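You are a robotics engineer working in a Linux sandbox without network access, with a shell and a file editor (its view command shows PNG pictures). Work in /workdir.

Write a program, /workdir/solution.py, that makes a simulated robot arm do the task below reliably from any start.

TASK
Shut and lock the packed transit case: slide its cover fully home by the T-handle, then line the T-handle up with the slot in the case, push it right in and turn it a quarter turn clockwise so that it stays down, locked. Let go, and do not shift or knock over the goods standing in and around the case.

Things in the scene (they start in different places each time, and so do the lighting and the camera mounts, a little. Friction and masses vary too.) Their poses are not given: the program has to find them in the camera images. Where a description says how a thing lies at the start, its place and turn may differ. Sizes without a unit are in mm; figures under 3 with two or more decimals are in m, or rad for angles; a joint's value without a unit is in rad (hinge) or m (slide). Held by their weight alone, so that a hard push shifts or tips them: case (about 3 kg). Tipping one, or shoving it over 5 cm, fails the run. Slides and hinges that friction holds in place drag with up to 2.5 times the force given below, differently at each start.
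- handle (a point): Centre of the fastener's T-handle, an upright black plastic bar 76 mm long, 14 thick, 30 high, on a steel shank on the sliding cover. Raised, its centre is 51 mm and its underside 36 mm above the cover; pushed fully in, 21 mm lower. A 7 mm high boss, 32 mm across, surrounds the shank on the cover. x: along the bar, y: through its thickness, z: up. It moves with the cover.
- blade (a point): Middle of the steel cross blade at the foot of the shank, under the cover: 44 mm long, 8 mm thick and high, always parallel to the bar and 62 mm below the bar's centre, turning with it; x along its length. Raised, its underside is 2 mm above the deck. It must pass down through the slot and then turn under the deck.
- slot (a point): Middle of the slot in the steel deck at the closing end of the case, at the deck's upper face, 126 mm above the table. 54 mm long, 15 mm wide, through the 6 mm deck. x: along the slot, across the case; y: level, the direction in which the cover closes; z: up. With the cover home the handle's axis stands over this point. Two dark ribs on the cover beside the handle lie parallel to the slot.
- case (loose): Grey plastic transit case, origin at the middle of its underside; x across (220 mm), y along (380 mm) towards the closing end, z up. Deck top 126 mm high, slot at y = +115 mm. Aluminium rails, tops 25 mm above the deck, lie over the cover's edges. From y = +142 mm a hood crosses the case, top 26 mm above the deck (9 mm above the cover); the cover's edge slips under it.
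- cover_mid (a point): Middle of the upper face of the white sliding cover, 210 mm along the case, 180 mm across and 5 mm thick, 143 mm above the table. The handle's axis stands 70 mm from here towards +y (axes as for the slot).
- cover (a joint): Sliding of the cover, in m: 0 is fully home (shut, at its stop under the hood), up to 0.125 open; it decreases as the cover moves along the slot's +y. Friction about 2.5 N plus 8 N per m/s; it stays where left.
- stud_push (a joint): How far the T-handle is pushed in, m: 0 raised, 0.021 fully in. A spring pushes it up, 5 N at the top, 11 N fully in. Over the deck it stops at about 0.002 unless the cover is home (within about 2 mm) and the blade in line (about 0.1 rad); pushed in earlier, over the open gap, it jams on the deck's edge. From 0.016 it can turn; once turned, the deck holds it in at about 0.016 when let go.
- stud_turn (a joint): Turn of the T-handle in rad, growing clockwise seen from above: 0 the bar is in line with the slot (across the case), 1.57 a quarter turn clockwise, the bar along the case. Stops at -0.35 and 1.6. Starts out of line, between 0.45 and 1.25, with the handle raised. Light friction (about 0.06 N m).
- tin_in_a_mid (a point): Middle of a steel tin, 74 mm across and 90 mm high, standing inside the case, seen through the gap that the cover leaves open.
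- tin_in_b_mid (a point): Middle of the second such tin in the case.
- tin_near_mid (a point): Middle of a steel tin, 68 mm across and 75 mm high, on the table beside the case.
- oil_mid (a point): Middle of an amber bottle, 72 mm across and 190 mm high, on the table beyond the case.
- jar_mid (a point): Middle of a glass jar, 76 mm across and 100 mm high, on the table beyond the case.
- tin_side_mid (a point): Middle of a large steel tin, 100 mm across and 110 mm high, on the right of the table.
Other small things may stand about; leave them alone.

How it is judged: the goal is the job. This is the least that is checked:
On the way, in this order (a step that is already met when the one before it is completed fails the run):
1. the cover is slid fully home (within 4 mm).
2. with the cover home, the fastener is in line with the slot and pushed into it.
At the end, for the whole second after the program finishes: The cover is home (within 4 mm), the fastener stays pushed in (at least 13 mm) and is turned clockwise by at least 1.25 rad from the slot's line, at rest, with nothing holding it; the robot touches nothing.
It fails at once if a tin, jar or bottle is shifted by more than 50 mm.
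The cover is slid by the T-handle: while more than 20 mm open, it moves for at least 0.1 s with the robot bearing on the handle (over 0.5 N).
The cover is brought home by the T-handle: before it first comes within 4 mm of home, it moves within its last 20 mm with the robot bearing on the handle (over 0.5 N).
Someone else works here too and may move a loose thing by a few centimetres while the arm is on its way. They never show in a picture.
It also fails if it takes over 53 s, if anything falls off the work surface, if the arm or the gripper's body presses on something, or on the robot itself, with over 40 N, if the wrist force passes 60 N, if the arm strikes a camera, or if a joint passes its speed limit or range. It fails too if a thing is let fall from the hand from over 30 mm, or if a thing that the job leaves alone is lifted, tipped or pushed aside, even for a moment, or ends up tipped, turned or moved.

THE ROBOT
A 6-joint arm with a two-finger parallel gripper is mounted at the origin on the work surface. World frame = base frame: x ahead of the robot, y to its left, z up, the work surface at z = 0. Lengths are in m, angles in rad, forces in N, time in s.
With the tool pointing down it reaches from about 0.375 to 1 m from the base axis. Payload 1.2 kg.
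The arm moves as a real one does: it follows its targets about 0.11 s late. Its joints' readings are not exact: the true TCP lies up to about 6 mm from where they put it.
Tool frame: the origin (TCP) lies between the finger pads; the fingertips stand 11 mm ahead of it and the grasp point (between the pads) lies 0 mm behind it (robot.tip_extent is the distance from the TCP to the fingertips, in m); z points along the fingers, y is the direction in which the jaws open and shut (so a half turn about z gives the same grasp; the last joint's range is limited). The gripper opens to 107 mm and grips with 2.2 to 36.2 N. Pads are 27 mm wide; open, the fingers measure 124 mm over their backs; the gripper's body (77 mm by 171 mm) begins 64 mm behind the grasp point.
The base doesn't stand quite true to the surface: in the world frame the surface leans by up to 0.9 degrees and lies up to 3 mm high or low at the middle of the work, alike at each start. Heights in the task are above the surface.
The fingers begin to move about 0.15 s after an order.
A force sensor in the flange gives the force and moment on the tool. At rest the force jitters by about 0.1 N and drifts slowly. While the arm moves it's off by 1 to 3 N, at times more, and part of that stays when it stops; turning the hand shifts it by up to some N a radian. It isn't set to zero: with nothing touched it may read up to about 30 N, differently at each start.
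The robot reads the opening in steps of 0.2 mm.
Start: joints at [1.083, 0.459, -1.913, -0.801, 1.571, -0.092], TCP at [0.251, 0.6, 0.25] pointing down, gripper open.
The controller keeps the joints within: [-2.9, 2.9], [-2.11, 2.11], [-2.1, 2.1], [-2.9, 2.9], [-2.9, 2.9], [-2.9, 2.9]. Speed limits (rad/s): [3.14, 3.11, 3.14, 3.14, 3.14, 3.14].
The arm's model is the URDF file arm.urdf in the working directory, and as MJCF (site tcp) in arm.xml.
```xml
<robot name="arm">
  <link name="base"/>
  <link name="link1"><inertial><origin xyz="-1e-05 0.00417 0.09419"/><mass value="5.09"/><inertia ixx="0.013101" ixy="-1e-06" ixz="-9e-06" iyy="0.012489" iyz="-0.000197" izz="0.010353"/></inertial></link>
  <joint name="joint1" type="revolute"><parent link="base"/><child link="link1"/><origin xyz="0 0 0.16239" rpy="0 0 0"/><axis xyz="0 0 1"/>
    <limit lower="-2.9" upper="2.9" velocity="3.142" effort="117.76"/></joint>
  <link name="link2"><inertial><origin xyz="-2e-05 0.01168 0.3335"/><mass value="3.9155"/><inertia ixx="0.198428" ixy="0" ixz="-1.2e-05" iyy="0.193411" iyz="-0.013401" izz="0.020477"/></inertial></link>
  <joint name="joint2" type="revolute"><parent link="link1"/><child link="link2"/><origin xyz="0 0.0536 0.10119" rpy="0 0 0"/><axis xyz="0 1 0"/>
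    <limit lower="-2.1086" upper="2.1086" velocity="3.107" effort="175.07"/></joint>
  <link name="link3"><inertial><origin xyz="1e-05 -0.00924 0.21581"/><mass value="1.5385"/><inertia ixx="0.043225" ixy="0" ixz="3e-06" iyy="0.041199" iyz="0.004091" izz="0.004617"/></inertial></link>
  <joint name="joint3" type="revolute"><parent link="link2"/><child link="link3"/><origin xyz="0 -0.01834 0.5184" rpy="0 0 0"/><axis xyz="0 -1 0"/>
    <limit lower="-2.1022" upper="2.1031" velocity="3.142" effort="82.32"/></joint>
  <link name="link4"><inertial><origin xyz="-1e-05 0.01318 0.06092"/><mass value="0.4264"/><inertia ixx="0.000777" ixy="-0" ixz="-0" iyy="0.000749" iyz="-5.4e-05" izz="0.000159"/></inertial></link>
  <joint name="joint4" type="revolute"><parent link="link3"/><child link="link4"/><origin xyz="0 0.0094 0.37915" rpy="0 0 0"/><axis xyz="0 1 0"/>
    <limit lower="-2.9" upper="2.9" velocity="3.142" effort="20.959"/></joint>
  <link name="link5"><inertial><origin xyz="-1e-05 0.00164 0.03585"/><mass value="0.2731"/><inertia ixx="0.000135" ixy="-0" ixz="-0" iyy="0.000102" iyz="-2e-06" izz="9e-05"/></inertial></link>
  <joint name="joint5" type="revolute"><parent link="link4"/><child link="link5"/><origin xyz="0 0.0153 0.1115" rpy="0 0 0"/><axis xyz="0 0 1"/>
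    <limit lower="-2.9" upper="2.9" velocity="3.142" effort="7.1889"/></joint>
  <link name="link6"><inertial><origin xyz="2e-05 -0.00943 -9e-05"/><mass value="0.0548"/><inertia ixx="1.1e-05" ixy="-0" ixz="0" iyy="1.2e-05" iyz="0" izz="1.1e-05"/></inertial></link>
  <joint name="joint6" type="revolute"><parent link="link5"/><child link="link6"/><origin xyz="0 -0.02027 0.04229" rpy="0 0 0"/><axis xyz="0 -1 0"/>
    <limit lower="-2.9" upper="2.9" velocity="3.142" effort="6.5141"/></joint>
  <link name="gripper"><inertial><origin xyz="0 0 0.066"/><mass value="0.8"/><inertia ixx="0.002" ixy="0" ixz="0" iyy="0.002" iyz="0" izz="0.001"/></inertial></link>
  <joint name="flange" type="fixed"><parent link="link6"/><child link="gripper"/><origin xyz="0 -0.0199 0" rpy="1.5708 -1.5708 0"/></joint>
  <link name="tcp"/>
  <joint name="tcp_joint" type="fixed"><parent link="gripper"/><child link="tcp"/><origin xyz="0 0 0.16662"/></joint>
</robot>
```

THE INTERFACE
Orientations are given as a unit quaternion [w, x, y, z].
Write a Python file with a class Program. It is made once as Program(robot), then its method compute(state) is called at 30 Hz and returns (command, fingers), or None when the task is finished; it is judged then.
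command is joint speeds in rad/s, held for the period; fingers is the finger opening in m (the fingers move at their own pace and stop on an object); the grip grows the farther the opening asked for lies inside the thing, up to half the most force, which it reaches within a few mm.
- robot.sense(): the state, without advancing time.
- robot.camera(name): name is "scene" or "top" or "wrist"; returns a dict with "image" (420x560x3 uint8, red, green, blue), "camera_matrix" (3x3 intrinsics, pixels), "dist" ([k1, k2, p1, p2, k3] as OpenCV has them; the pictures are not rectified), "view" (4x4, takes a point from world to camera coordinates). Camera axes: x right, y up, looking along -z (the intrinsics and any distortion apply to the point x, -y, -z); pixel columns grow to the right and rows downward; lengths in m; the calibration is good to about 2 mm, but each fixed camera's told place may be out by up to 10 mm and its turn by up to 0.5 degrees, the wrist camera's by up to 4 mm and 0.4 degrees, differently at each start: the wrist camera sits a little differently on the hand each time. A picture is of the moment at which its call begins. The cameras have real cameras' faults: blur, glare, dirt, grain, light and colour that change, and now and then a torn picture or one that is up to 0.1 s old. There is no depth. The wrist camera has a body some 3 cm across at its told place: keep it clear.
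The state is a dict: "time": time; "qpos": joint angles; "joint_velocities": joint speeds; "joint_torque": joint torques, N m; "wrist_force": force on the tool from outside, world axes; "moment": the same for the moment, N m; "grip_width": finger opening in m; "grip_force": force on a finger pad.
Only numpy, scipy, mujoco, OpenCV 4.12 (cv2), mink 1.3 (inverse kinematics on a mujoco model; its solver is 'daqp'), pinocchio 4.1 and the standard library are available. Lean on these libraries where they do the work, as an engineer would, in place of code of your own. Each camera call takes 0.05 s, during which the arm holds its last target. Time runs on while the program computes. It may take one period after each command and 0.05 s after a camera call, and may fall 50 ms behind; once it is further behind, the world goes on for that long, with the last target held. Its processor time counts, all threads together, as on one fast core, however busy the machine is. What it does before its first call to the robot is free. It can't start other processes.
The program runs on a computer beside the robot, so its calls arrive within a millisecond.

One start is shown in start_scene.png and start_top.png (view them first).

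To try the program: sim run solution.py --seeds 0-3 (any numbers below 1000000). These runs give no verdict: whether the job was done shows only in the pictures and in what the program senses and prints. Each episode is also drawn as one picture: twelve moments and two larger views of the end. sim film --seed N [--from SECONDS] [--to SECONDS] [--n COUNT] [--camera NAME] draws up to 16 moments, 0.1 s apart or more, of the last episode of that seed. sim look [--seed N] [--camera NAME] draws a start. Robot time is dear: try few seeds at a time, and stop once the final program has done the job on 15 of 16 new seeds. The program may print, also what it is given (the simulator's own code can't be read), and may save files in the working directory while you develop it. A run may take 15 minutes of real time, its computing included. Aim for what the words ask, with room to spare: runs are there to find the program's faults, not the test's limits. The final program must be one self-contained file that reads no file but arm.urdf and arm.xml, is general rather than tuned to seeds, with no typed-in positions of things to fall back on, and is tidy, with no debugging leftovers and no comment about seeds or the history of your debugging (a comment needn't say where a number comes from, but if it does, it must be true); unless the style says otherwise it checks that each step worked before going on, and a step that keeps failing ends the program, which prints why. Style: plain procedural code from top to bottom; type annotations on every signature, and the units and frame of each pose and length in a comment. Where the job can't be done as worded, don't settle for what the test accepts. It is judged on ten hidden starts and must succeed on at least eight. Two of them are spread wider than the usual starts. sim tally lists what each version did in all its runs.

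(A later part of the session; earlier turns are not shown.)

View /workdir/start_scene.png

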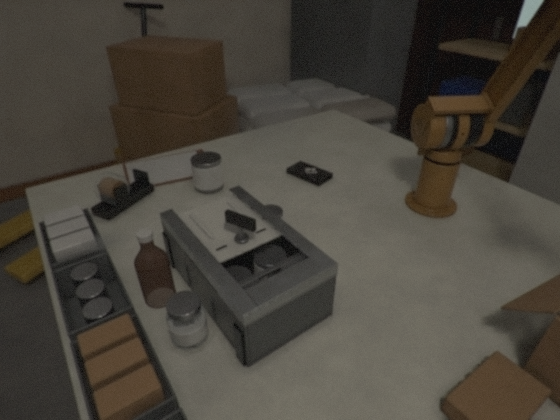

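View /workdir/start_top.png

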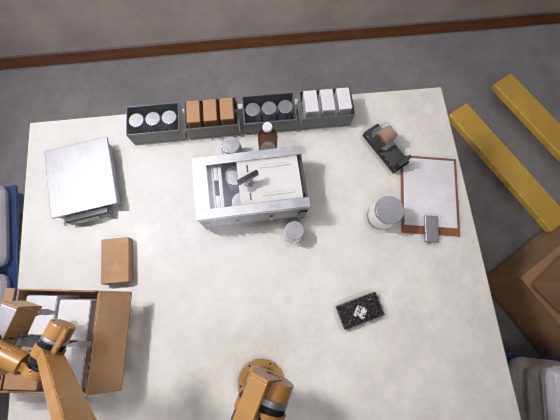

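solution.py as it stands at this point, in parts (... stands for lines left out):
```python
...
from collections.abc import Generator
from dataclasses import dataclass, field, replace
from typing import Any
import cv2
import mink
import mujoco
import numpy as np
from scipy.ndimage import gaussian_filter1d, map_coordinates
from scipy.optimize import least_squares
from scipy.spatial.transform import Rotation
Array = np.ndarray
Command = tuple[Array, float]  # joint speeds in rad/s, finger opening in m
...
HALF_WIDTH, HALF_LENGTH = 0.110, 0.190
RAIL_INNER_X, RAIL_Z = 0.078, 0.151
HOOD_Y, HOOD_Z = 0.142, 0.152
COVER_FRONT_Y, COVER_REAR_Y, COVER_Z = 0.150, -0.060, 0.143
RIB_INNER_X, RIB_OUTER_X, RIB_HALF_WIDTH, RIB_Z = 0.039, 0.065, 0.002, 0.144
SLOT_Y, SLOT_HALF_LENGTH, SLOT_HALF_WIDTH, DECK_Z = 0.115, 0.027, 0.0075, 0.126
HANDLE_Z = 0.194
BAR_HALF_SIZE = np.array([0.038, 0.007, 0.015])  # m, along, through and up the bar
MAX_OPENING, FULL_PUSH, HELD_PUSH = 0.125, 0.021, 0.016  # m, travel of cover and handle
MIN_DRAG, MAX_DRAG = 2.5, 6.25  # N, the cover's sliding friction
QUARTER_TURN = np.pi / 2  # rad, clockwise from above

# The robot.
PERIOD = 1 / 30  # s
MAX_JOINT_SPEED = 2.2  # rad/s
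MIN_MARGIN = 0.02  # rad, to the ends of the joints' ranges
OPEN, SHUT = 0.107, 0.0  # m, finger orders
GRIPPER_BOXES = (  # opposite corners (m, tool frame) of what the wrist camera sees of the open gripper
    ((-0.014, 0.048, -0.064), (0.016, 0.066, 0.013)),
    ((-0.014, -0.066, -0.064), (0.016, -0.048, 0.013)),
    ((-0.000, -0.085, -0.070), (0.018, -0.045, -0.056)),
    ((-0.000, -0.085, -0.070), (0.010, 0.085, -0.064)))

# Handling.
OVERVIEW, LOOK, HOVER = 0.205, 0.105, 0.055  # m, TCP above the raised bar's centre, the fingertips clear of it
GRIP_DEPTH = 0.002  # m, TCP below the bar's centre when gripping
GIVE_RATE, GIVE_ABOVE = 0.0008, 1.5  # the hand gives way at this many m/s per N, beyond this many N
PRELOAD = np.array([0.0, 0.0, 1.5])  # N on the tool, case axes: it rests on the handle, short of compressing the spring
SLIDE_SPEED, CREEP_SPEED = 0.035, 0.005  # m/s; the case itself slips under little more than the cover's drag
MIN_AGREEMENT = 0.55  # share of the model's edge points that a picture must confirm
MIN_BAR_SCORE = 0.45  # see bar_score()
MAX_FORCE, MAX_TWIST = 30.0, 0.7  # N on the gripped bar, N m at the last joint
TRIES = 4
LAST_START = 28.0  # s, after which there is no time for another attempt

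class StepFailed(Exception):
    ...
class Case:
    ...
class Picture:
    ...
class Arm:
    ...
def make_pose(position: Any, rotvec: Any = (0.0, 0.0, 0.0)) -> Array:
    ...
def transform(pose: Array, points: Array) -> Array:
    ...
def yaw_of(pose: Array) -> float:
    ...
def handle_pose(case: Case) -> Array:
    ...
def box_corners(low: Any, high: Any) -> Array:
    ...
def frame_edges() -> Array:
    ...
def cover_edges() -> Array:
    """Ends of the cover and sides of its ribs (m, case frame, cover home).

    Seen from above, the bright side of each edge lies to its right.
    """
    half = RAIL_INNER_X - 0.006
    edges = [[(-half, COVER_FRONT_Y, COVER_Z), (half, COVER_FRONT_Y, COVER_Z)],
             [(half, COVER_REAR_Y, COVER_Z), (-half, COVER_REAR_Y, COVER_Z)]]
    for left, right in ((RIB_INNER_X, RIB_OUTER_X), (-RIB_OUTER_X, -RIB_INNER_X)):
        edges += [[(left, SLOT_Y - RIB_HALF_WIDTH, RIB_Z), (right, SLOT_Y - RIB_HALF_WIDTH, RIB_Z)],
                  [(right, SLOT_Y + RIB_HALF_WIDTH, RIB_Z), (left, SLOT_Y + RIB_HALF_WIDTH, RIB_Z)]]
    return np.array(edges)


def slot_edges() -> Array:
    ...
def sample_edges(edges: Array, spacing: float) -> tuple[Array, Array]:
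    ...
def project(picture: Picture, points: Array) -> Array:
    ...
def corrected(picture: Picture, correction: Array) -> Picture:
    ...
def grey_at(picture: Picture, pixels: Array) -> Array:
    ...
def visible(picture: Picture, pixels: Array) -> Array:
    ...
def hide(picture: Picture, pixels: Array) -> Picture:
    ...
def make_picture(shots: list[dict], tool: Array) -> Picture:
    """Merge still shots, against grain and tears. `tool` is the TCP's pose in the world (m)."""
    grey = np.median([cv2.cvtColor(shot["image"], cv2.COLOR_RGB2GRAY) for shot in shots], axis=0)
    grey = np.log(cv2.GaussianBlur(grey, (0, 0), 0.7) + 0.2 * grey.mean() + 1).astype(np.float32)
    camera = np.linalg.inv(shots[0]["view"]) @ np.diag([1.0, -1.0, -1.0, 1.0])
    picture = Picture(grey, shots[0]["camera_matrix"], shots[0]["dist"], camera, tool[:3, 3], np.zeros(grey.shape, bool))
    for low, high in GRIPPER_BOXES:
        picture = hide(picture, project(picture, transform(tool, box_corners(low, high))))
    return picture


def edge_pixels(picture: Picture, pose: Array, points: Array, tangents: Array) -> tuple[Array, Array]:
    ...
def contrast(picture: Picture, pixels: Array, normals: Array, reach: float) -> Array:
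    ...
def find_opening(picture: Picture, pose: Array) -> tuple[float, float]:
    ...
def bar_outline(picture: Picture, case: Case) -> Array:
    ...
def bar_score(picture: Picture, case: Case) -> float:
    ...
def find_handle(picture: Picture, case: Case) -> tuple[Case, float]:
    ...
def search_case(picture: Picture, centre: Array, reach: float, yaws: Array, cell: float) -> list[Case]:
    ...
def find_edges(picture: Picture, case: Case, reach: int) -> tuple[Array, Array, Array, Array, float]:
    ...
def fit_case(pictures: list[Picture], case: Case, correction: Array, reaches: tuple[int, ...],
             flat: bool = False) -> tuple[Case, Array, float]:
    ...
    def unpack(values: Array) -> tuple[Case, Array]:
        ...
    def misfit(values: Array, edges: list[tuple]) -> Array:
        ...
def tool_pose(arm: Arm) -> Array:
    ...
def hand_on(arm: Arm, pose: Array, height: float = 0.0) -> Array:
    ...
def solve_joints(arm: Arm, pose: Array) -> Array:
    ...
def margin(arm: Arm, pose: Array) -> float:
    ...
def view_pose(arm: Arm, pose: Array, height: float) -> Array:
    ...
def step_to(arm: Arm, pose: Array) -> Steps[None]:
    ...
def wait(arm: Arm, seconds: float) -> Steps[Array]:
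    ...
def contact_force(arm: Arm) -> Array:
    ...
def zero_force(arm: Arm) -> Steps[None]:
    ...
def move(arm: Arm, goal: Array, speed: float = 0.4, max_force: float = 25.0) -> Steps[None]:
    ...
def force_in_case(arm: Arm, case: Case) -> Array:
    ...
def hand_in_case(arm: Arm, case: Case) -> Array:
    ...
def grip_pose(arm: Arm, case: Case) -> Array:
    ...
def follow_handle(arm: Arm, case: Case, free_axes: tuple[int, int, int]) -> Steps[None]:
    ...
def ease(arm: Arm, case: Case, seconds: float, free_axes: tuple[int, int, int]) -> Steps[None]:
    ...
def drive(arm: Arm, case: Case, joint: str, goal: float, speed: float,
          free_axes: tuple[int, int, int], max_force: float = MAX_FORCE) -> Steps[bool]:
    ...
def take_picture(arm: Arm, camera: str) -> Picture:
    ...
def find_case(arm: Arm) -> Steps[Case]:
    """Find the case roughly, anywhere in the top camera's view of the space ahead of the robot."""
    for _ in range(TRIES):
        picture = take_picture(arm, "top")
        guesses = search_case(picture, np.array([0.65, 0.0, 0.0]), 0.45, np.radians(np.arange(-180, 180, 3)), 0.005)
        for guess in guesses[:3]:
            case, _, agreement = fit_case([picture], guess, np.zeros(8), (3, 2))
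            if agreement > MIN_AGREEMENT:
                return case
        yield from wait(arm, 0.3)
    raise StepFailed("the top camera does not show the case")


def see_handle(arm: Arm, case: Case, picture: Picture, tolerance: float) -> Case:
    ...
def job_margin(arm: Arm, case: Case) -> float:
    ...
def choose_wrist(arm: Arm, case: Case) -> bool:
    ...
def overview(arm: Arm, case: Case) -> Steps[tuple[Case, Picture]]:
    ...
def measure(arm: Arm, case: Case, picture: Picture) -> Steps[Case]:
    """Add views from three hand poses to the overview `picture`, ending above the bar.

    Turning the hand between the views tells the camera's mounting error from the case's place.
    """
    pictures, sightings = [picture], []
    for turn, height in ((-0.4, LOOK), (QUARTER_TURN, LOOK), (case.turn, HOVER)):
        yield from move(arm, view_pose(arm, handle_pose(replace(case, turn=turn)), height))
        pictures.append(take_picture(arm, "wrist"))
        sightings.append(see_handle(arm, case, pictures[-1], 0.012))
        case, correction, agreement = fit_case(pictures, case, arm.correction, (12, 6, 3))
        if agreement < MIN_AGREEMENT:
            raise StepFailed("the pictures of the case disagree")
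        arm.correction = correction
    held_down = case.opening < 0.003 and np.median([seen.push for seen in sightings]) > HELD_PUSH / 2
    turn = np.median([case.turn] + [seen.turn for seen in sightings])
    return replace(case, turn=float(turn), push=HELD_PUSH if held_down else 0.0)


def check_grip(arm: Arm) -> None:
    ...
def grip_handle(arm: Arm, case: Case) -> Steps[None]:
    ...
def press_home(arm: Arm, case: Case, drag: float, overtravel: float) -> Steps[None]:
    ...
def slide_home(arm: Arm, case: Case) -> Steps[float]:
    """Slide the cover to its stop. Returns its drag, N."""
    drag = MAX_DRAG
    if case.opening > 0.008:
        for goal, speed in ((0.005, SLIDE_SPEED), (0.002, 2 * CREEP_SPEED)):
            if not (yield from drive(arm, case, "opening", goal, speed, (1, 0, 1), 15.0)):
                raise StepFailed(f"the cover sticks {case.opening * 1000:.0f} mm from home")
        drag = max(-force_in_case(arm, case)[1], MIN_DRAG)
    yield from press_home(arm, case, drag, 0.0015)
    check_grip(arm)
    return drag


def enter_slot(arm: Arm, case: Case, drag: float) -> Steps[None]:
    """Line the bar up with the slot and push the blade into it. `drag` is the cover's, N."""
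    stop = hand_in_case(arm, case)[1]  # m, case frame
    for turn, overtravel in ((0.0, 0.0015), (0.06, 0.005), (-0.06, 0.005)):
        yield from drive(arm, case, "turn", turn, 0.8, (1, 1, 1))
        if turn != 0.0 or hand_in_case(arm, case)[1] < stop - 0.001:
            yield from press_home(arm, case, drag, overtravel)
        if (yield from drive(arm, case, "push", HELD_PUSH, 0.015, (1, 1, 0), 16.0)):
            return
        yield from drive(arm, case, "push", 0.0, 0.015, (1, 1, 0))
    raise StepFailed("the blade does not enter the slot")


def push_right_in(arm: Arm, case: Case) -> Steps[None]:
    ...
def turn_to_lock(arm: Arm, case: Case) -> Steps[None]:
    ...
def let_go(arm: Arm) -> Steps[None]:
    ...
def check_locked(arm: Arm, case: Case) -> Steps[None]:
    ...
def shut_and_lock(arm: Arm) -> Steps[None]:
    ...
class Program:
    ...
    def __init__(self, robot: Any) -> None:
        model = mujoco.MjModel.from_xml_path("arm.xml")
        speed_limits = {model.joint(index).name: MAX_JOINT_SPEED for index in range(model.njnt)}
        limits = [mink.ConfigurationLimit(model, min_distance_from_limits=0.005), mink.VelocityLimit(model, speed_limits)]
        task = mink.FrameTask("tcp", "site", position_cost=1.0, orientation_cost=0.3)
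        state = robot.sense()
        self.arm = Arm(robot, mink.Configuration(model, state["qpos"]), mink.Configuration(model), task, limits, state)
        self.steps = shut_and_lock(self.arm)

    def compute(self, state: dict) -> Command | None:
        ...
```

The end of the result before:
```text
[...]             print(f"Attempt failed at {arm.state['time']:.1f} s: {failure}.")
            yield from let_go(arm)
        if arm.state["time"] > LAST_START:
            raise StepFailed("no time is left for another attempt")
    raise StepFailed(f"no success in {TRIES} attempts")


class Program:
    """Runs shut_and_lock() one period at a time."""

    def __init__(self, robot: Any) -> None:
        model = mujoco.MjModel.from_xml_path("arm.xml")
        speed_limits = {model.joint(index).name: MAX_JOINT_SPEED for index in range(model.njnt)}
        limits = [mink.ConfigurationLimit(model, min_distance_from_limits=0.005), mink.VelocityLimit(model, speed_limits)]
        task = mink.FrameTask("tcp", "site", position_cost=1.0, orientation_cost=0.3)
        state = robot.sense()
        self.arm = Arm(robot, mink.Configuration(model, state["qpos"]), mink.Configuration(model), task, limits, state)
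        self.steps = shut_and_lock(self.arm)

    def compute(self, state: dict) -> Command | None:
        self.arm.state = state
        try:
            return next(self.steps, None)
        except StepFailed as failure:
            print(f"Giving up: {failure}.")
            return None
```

```bash
cd /workdir; python - <<'E'
s=open('solution.py').read()
def rep(a,b):
    global s
    assert a in s,a
    s=s.replace(a,b)
rep("(-0.000, -0.085","(0.0, -0.085")
rep("the case itself slips under","the case itself can slip under")
rep('''        limits = [mink.ConfigurationLimit(model, min_distance_from_limits=0.005), mink.VelocityLimit(model, speed_limits)]''','''        limits = [mink.ConfigurationLimit(model, min_distance_from_limits=0.005),
                  mink.VelocityLimit(model, speed_limits)]''')
rep('''    picture = Picture(grey, shots[0]["camera_matrix"], shots[0]["dist"], camera, tool[:3, 3], np.zeros(grey.shape, bool))''','''    clear = np.zeros(grey.shape, bool)
    picture = Picture(grey, shots[0]["camera_matrix"], shots[0]["dist"], camera, tool[:3, 3], clear)''')
rep('''    for turn, overtravel in ((0.0, 0.0015), (0.06, 0.005), (-0.06, 0.005)):''','''    for turn, overtravel in ((0.0, 0.0015), (0.06, 0.005), (-0.06, 0.005)):  # rad, m''')
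rep('''(0.002, 2 * CREEP_SPEED)):''','''(0.002, 2 * CREEP_SPEED)):  # m open, m/s''')
rep('''    for turn, height in ((-0.4, LOOK), (QUARTER_TURN, LOOK), (case.turn, HOVER)):''','''    for turn, height in ((-0.4, LOOK), (QUARTER_TURN, LOOK), (case.turn, HOVER)):  # rad, m above the bar''')
rep('''        picture = take_picture(arm, "top")
        guesses = search_case(picture, np.array([0.65, 0.0, 0.0]), 0.45, np.radians(np.arange(-180, 180, 3)), 0.005)''','''        picture = take_picture(arm, "top")
        guesses = search_case(picture, WORKSPACE_CENTRE, WORKSPACE_REACH, np.radians(np.arange(-180, 180, 3)), 0.005)''')
rep('''OPEN, SHUT =''','''WORKSPACE_CENTRE, WORKSPACE_REACH = np.array([0.65, 0.0, 0.0]), 0.45  # m, world: the square of table searched
OPEN, SHUT =''')
rep("    half = RAIL_INNER_X - 0.006\n","    half = RAIL_INNER_X - 0.006  # m, clear of the rails\n")
open('solution.py','w').write(s)
E
sim run solution.py --seeds 100-107
```

```text
seed 100: ran (29.3 s, 0.98 s of it while the program computed)
  peaks (forces smoothed over 0.04 s; joint_speed as a share of its limit): {'wrist_N': 14.86, 'joint_speed': 0.7}
  printed:
    Shut and locked: cover 0.5 mm open, handle 14 mm in, turned 1.57 rad; the case is 0.3 mm from where it was gripped.
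seed 101: ran (28.57 s, 1.12 s of it while the program computed)
  peaks (forces smoothed over 0.04 s; joint_speed as a share of its limit): {'wrist_N': 15.11, 'joint_speed': 0.7}
  printed:
    Shut and locked: cover -0.3 mm open, handle 15 mm in, turned 1.57 rad; the case is 0.5 mm from where it was gripped.
seed 102: ran (28.92 s, 1.27 s of it while the program computed)
  peaks (forces smoothed over 0.04 s; joint_speed as a share of its limit): {'wrist_N': 17.4, 'joint_speed': 0.7}
  printed:
    Shut and locked: cover -0.3 mm open, handle 14 mm in, turned 1.55 rad; the case is 0.6 mm from where it was gripped.
seed 103: ran (28.43 s, 1.12 s of it while the program computed)
  peaks (forces smoothed over 0.04 s; joint_speed as a share of its limit): {'wrist_N': 17.5, 'joint_speed': 0.7}
  printed:
    Shut and locked: cover 0.3 mm open, handle 14 mm in, turned 1.58 rad; the case is 0.5 mm from where it was gripped.
seed 104: ran (28.8 s, 1.48 s of it while the program computed)
  peaks (forces smoothed over 0.04 s; joint_speed as a share of its limit): {'wrist_N': 15.43, 'joint_speed': 0.7}
  printed:
    Shut and locked: cover -0.1 mm open, handle 14 mm in, turned 1.58 rad; the case is 0.4 mm from where it was gripped.
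seed 105: ran (28.16 s, 1.34 s of it while the program computed)
  peaks (forces smoothed over 0.04 s; joint_speed as a share of its limit): {'wrist_N': 16.03, 'joint_speed': 0.7}
  printed:
    Shut and locked: cover -0.0 mm open, handle 15 mm in, turned 1.57 rad; the case is 0.3 mm from where it was gripped.
seed 106: ran (29.16 s, 1.48 s of it while the program computed)
  peaks (forces smoothed over 0.04 s; joint_speed as a share of its limit): {'wrist_N': 15.16, 'joint_speed': 0.7}
  printed:
    Shut and locked: cover 0.0 mm open, handle 16 mm in, turned 1.58 rad; the case is 0.7 mm from where it was gripped.
seed 107: ran (28.24 s, 1.46 s of it while the program computed)
  peaks (forces smoothed over 0.04 s; joint_speed as a share of its limit): {'wrist_N': 16.92, 'joint_speed': 0.7}
  printed:
    Shut and locked: cover 0.6 mm open, handle 14 mm in, turned 1.57 rad; the case is 0.9 mm from where it was gripped.
seed 100 drawn, picture: /workdir/pics/film_35_100.png
seed 101 drawn, picture: /workdir/pics/film_35_101.png
seed 102 drawn, picture: /workdir/pics/film_35_102.png
seed 103 drawn, picture: /workdir/pics/film_35_103.png
seed 104 drawn, picture: /workdir/pics/film_35_104.png
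seed 105 drawn, picture: /workdir/pics/film_35_105.png
seed 106 drawn, picture: /workdir/pics/film_35_106.png
seed 107 drawn, picture: /workdir/pics/film_35_107.png
8 run
```

```bash
cd /workdir; sim run solution.py --seeds 108-115 | grep -v drawn; python - <<'E'
import cv2,glob,numpy as np
for name,seeds in (('a',range(100,108)),('b',range(108,116))):
    t=[]
    for s in seeds:
        im=cv2.imread(sorted(glob.glob(f'pics/film_*_{s}.png'))[-1])
        a=cv2.resize(im[45:205,50:240],(285,240));b=cv2.resize(im[495:655,950:1140],(285,240));w=cv2.resize(im[675:,:600],(320,240))
        t.append(np.hstack([a,b,w]))
    cv2.imwrite(f'pics/{name}.png',np.vstack([np.hstack(t[i:i+2]) for i in range(0,8,2)]))
E
sim tally solution.py
```

View /workdir/pics/a.png

View /workdir/pics/b.png

```text
seed 108: ran (28.16 s, 1.31 s of it while the program computed)
  peaks (forces smoothed over 0.04 s; joint_speed as a share of its limit): {'wrist_N': 16.03, 'joint_speed': 0.7}
  printed:
    Shut and locked: cover -0.2 mm open, handle 15 mm in, turned 1.59 rad; the case is 0.4 mm from where it was gripped.
seed 109: ran (28.62 s, 1.27 s of it while the program computed)
  peaks (forces smoothed over 0.04 s; joint_speed as a share of its limit): {'wrist_N': 15.95, 'joint_speed': 0.7}
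  printed:
    Shut and locked: cover 0.1 mm open, handle 14 mm in, turned 1.58 rad; the case is 0.2 mm from where it was gripped.
seed 110: ran (28.57 s, 1.42 s of it while the program computed)
  peaks (forces smoothed over 0.04 s; joint_speed as a share of its limit): {'wrist_N': 15.56, 'joint_speed': 0.7}
  printed:
    Shut and locked: cover -0.5 mm open, handle 17 mm in, turned 1.53 rad; the case is 0.2 mm from where it was gripped.
seed 111: ran (28.55 s, 1.27 s of it while the program computed)
  peaks (forces smoothed over 0.04 s; joint_speed as a share of its limit): {'wrist_N': 16.1, 'joint_speed': 0.7}
  printed:
    Shut and locked: cover 0.2 mm open, handle 15 mm in, turned 1.57 rad; the case is 0.8 mm from where it was gripped.
seed 112: ran (27.72 s, 1.27 s of it while the program computed)
  peaks (forces smoothed over 0.04 s; joint_speed as a share of its limit): {'wrist_N': 15.7, 'joint_speed': 0.7}
  printed:
    Shut and locked: cover -0.0 mm open, handle 14 mm in, turned 1.56 rad; the case is 0.6 mm from where it was gripped.
seed 113: ran (28.64 s, 1.29 s of it while the program computed)
  peaks (forces smoothed over 0.04 s; joint_speed as a share of its limit): {'wrist_N': 17.48, 'joint_speed': 0.7}
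  printed:
    Shut and locked: cover 0.4 mm open, handle 14 mm in, turned 1.57 rad; the case is 0.6 mm from where it was gripped.
seed 114: ran (28.73 s, 1.35 s of it while the program computed)
  peaks (forces smoothed over 0.04 s; joint_speed as a share of its limit): {'wrist_N': 15.62, 'joint_speed': 0.7}
  printed:
    Shut and locked: cover 0.1 mm open, handle 16 mm in, turned 1.56 rad; the case is 0.5 mm from where it was gripped.
seed 115: ran (27.71 s, 1.23 s of it while the program computed)
  peaks (forces smoothed over 0.04 s; joint_speed as a share of its limit): {'wrist_N': 15.46, 'joint_speed': 0.7}
  printed:
    Shut and locked: cover 0.0 mm open, handle 15 mm in, turned 1.58 rad; the case is 0.4 mm from where it was gripped.
8 run
version 1, dev/probe0.py: 1 runs, on seeds 0; peak wrist force 0 N, highest fall 0 mm, largest shift of a thing to be left alone 0 mm
version 2, dev/probe1.py: 6 runs, on seeds 0-5; peak wrist force 1 N, highest fall 0 mm, largest shift of a thing to be left alone 0 mm
version 3, dev/logged.py: 1 runs, on seeds 0; peak wrist force 16 N, highest fall 0 mm, largest shift of a thing to be left alone 0 mm
version 4, dev/logged.py: 4 runs, on seeds 1-4; peak wrist force 18 N, highest fall 0 mm, largest shift of a thing to be left alone 0 mm
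version 5, dev/probe2.py: 1 runs, on seeds 3; peak wrist force 1 N, highest fall 0 mm, largest shift of a thing to be left alone 0 mm
version 6, dev/logged.py: 4 runs, on seeds 1,3,5-6; peak wrist force 16 N, highest fall 0 mm, largest shift of a thing to be left alone 1 mm
version 7, dev/logged.py: 6 runs, on seeds 5,7-11; peak wrist force 18 N, highest fall 0 mm, largest shift of a thing to be left alone 6 mm
version 8, dev/logged.py: 1 runs, on seeds 7; peak wrist force 16 N, highest fall 0 mm, largest shift of a thing to be left alone 0 mm
version 9, dev/fa.py: 1 runs, on seeds 2; peak wrist force 18 N, highest fall 0 mm, largest shift of a thing to be left alone 0 mm
version 10, dev/fb.py: 1 runs, on seeds 2; peak wrist force 15 N, highest fall 0 mm, largest shift of a thing to be left alone 0 mm
version 11, dev/fa.py: 1 runs, on seeds 8; peak wrist force 20 N, highest fall 0 mm, largest shift of a thing to be left alone 0 mm
version 12, solution.py as it stands: 16 runs, on seeds 100-115; peak wrist force 18 N, highest fall 0 mm, largest shift of a thing to be left alone 0 mm
```

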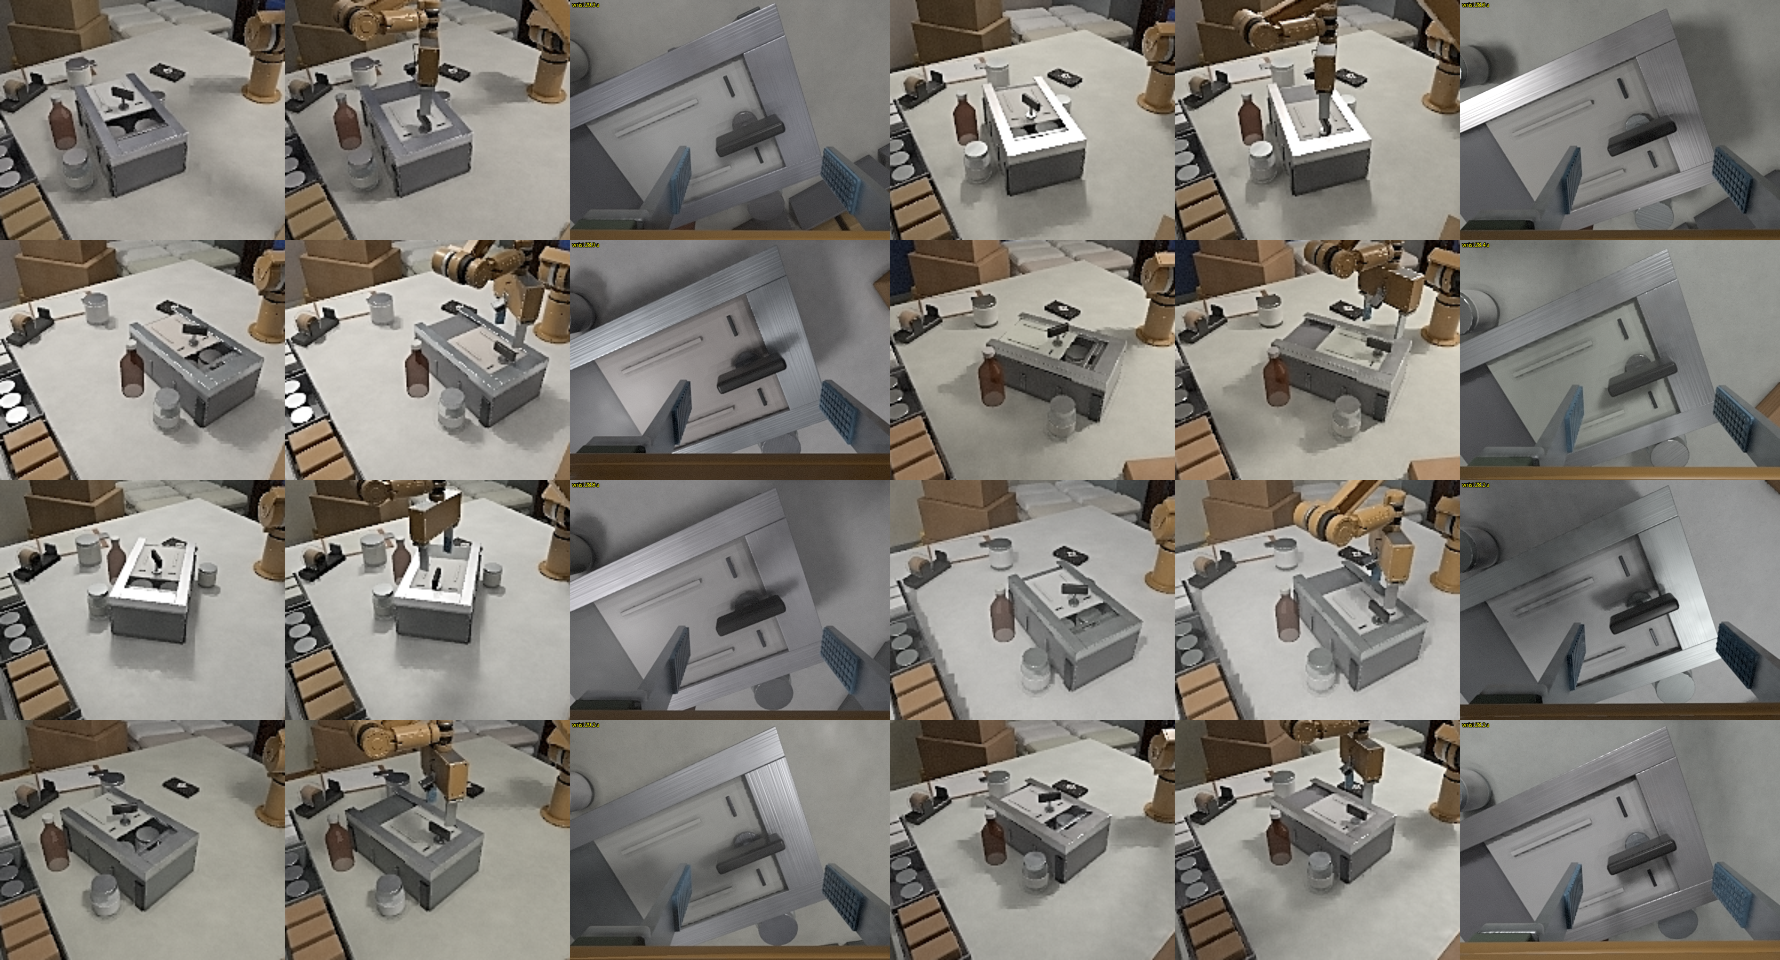

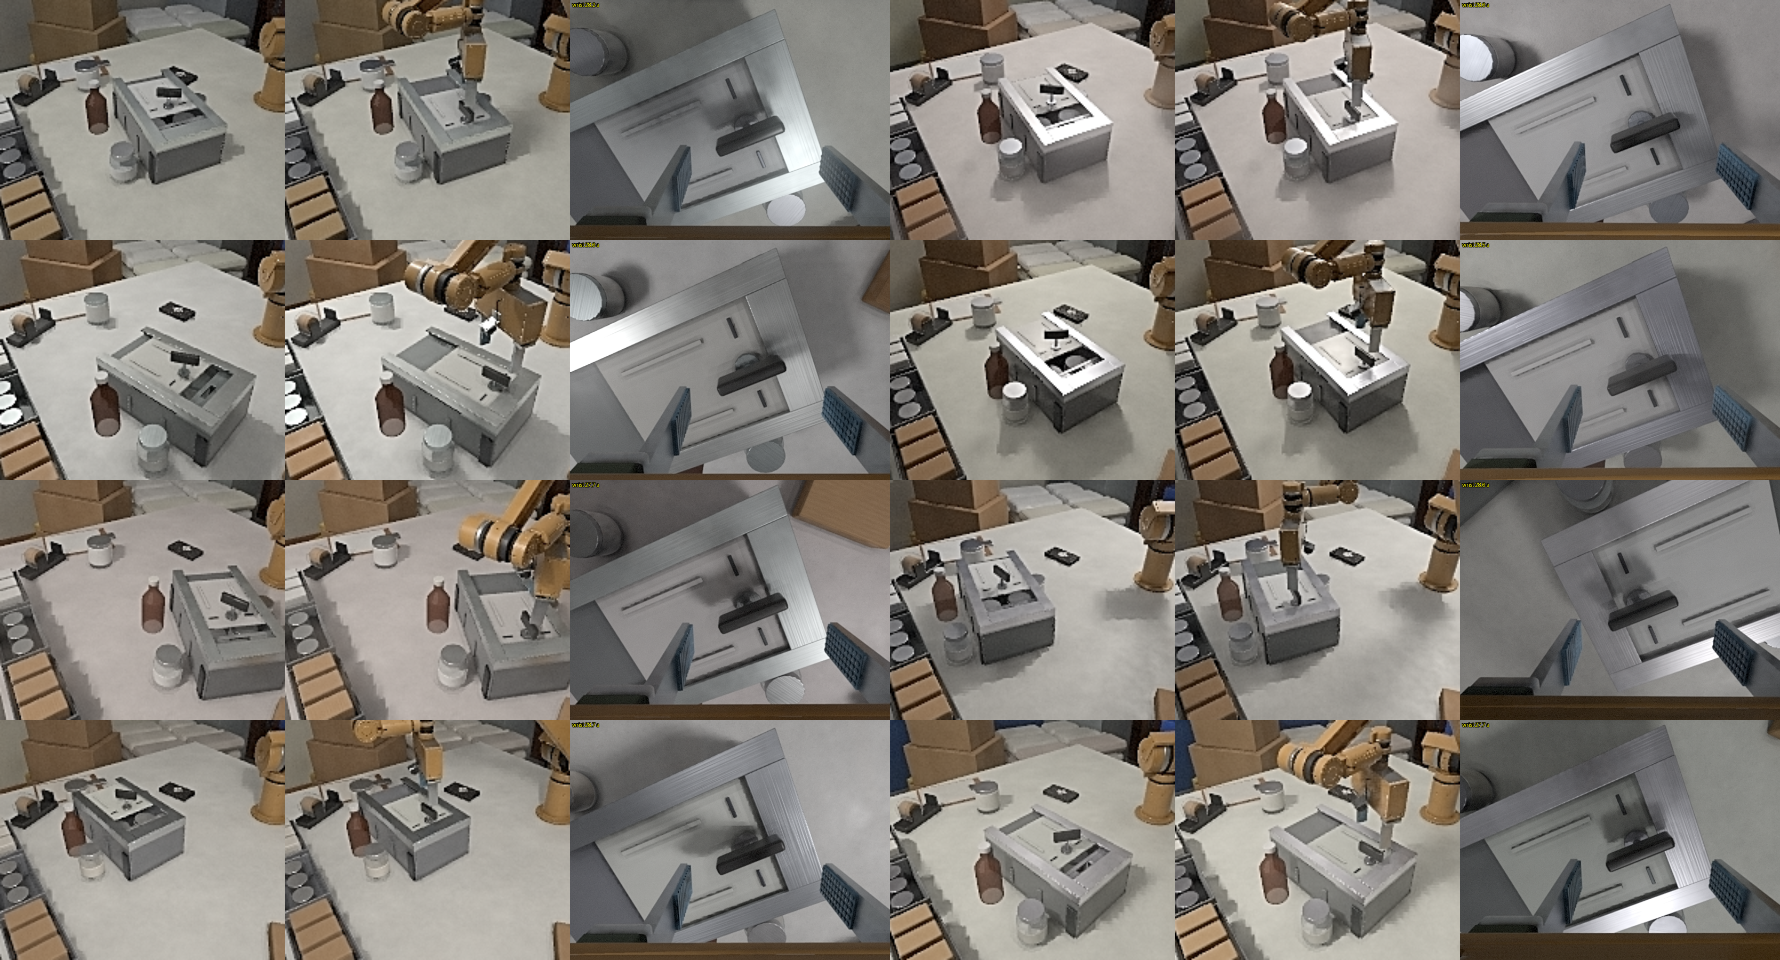

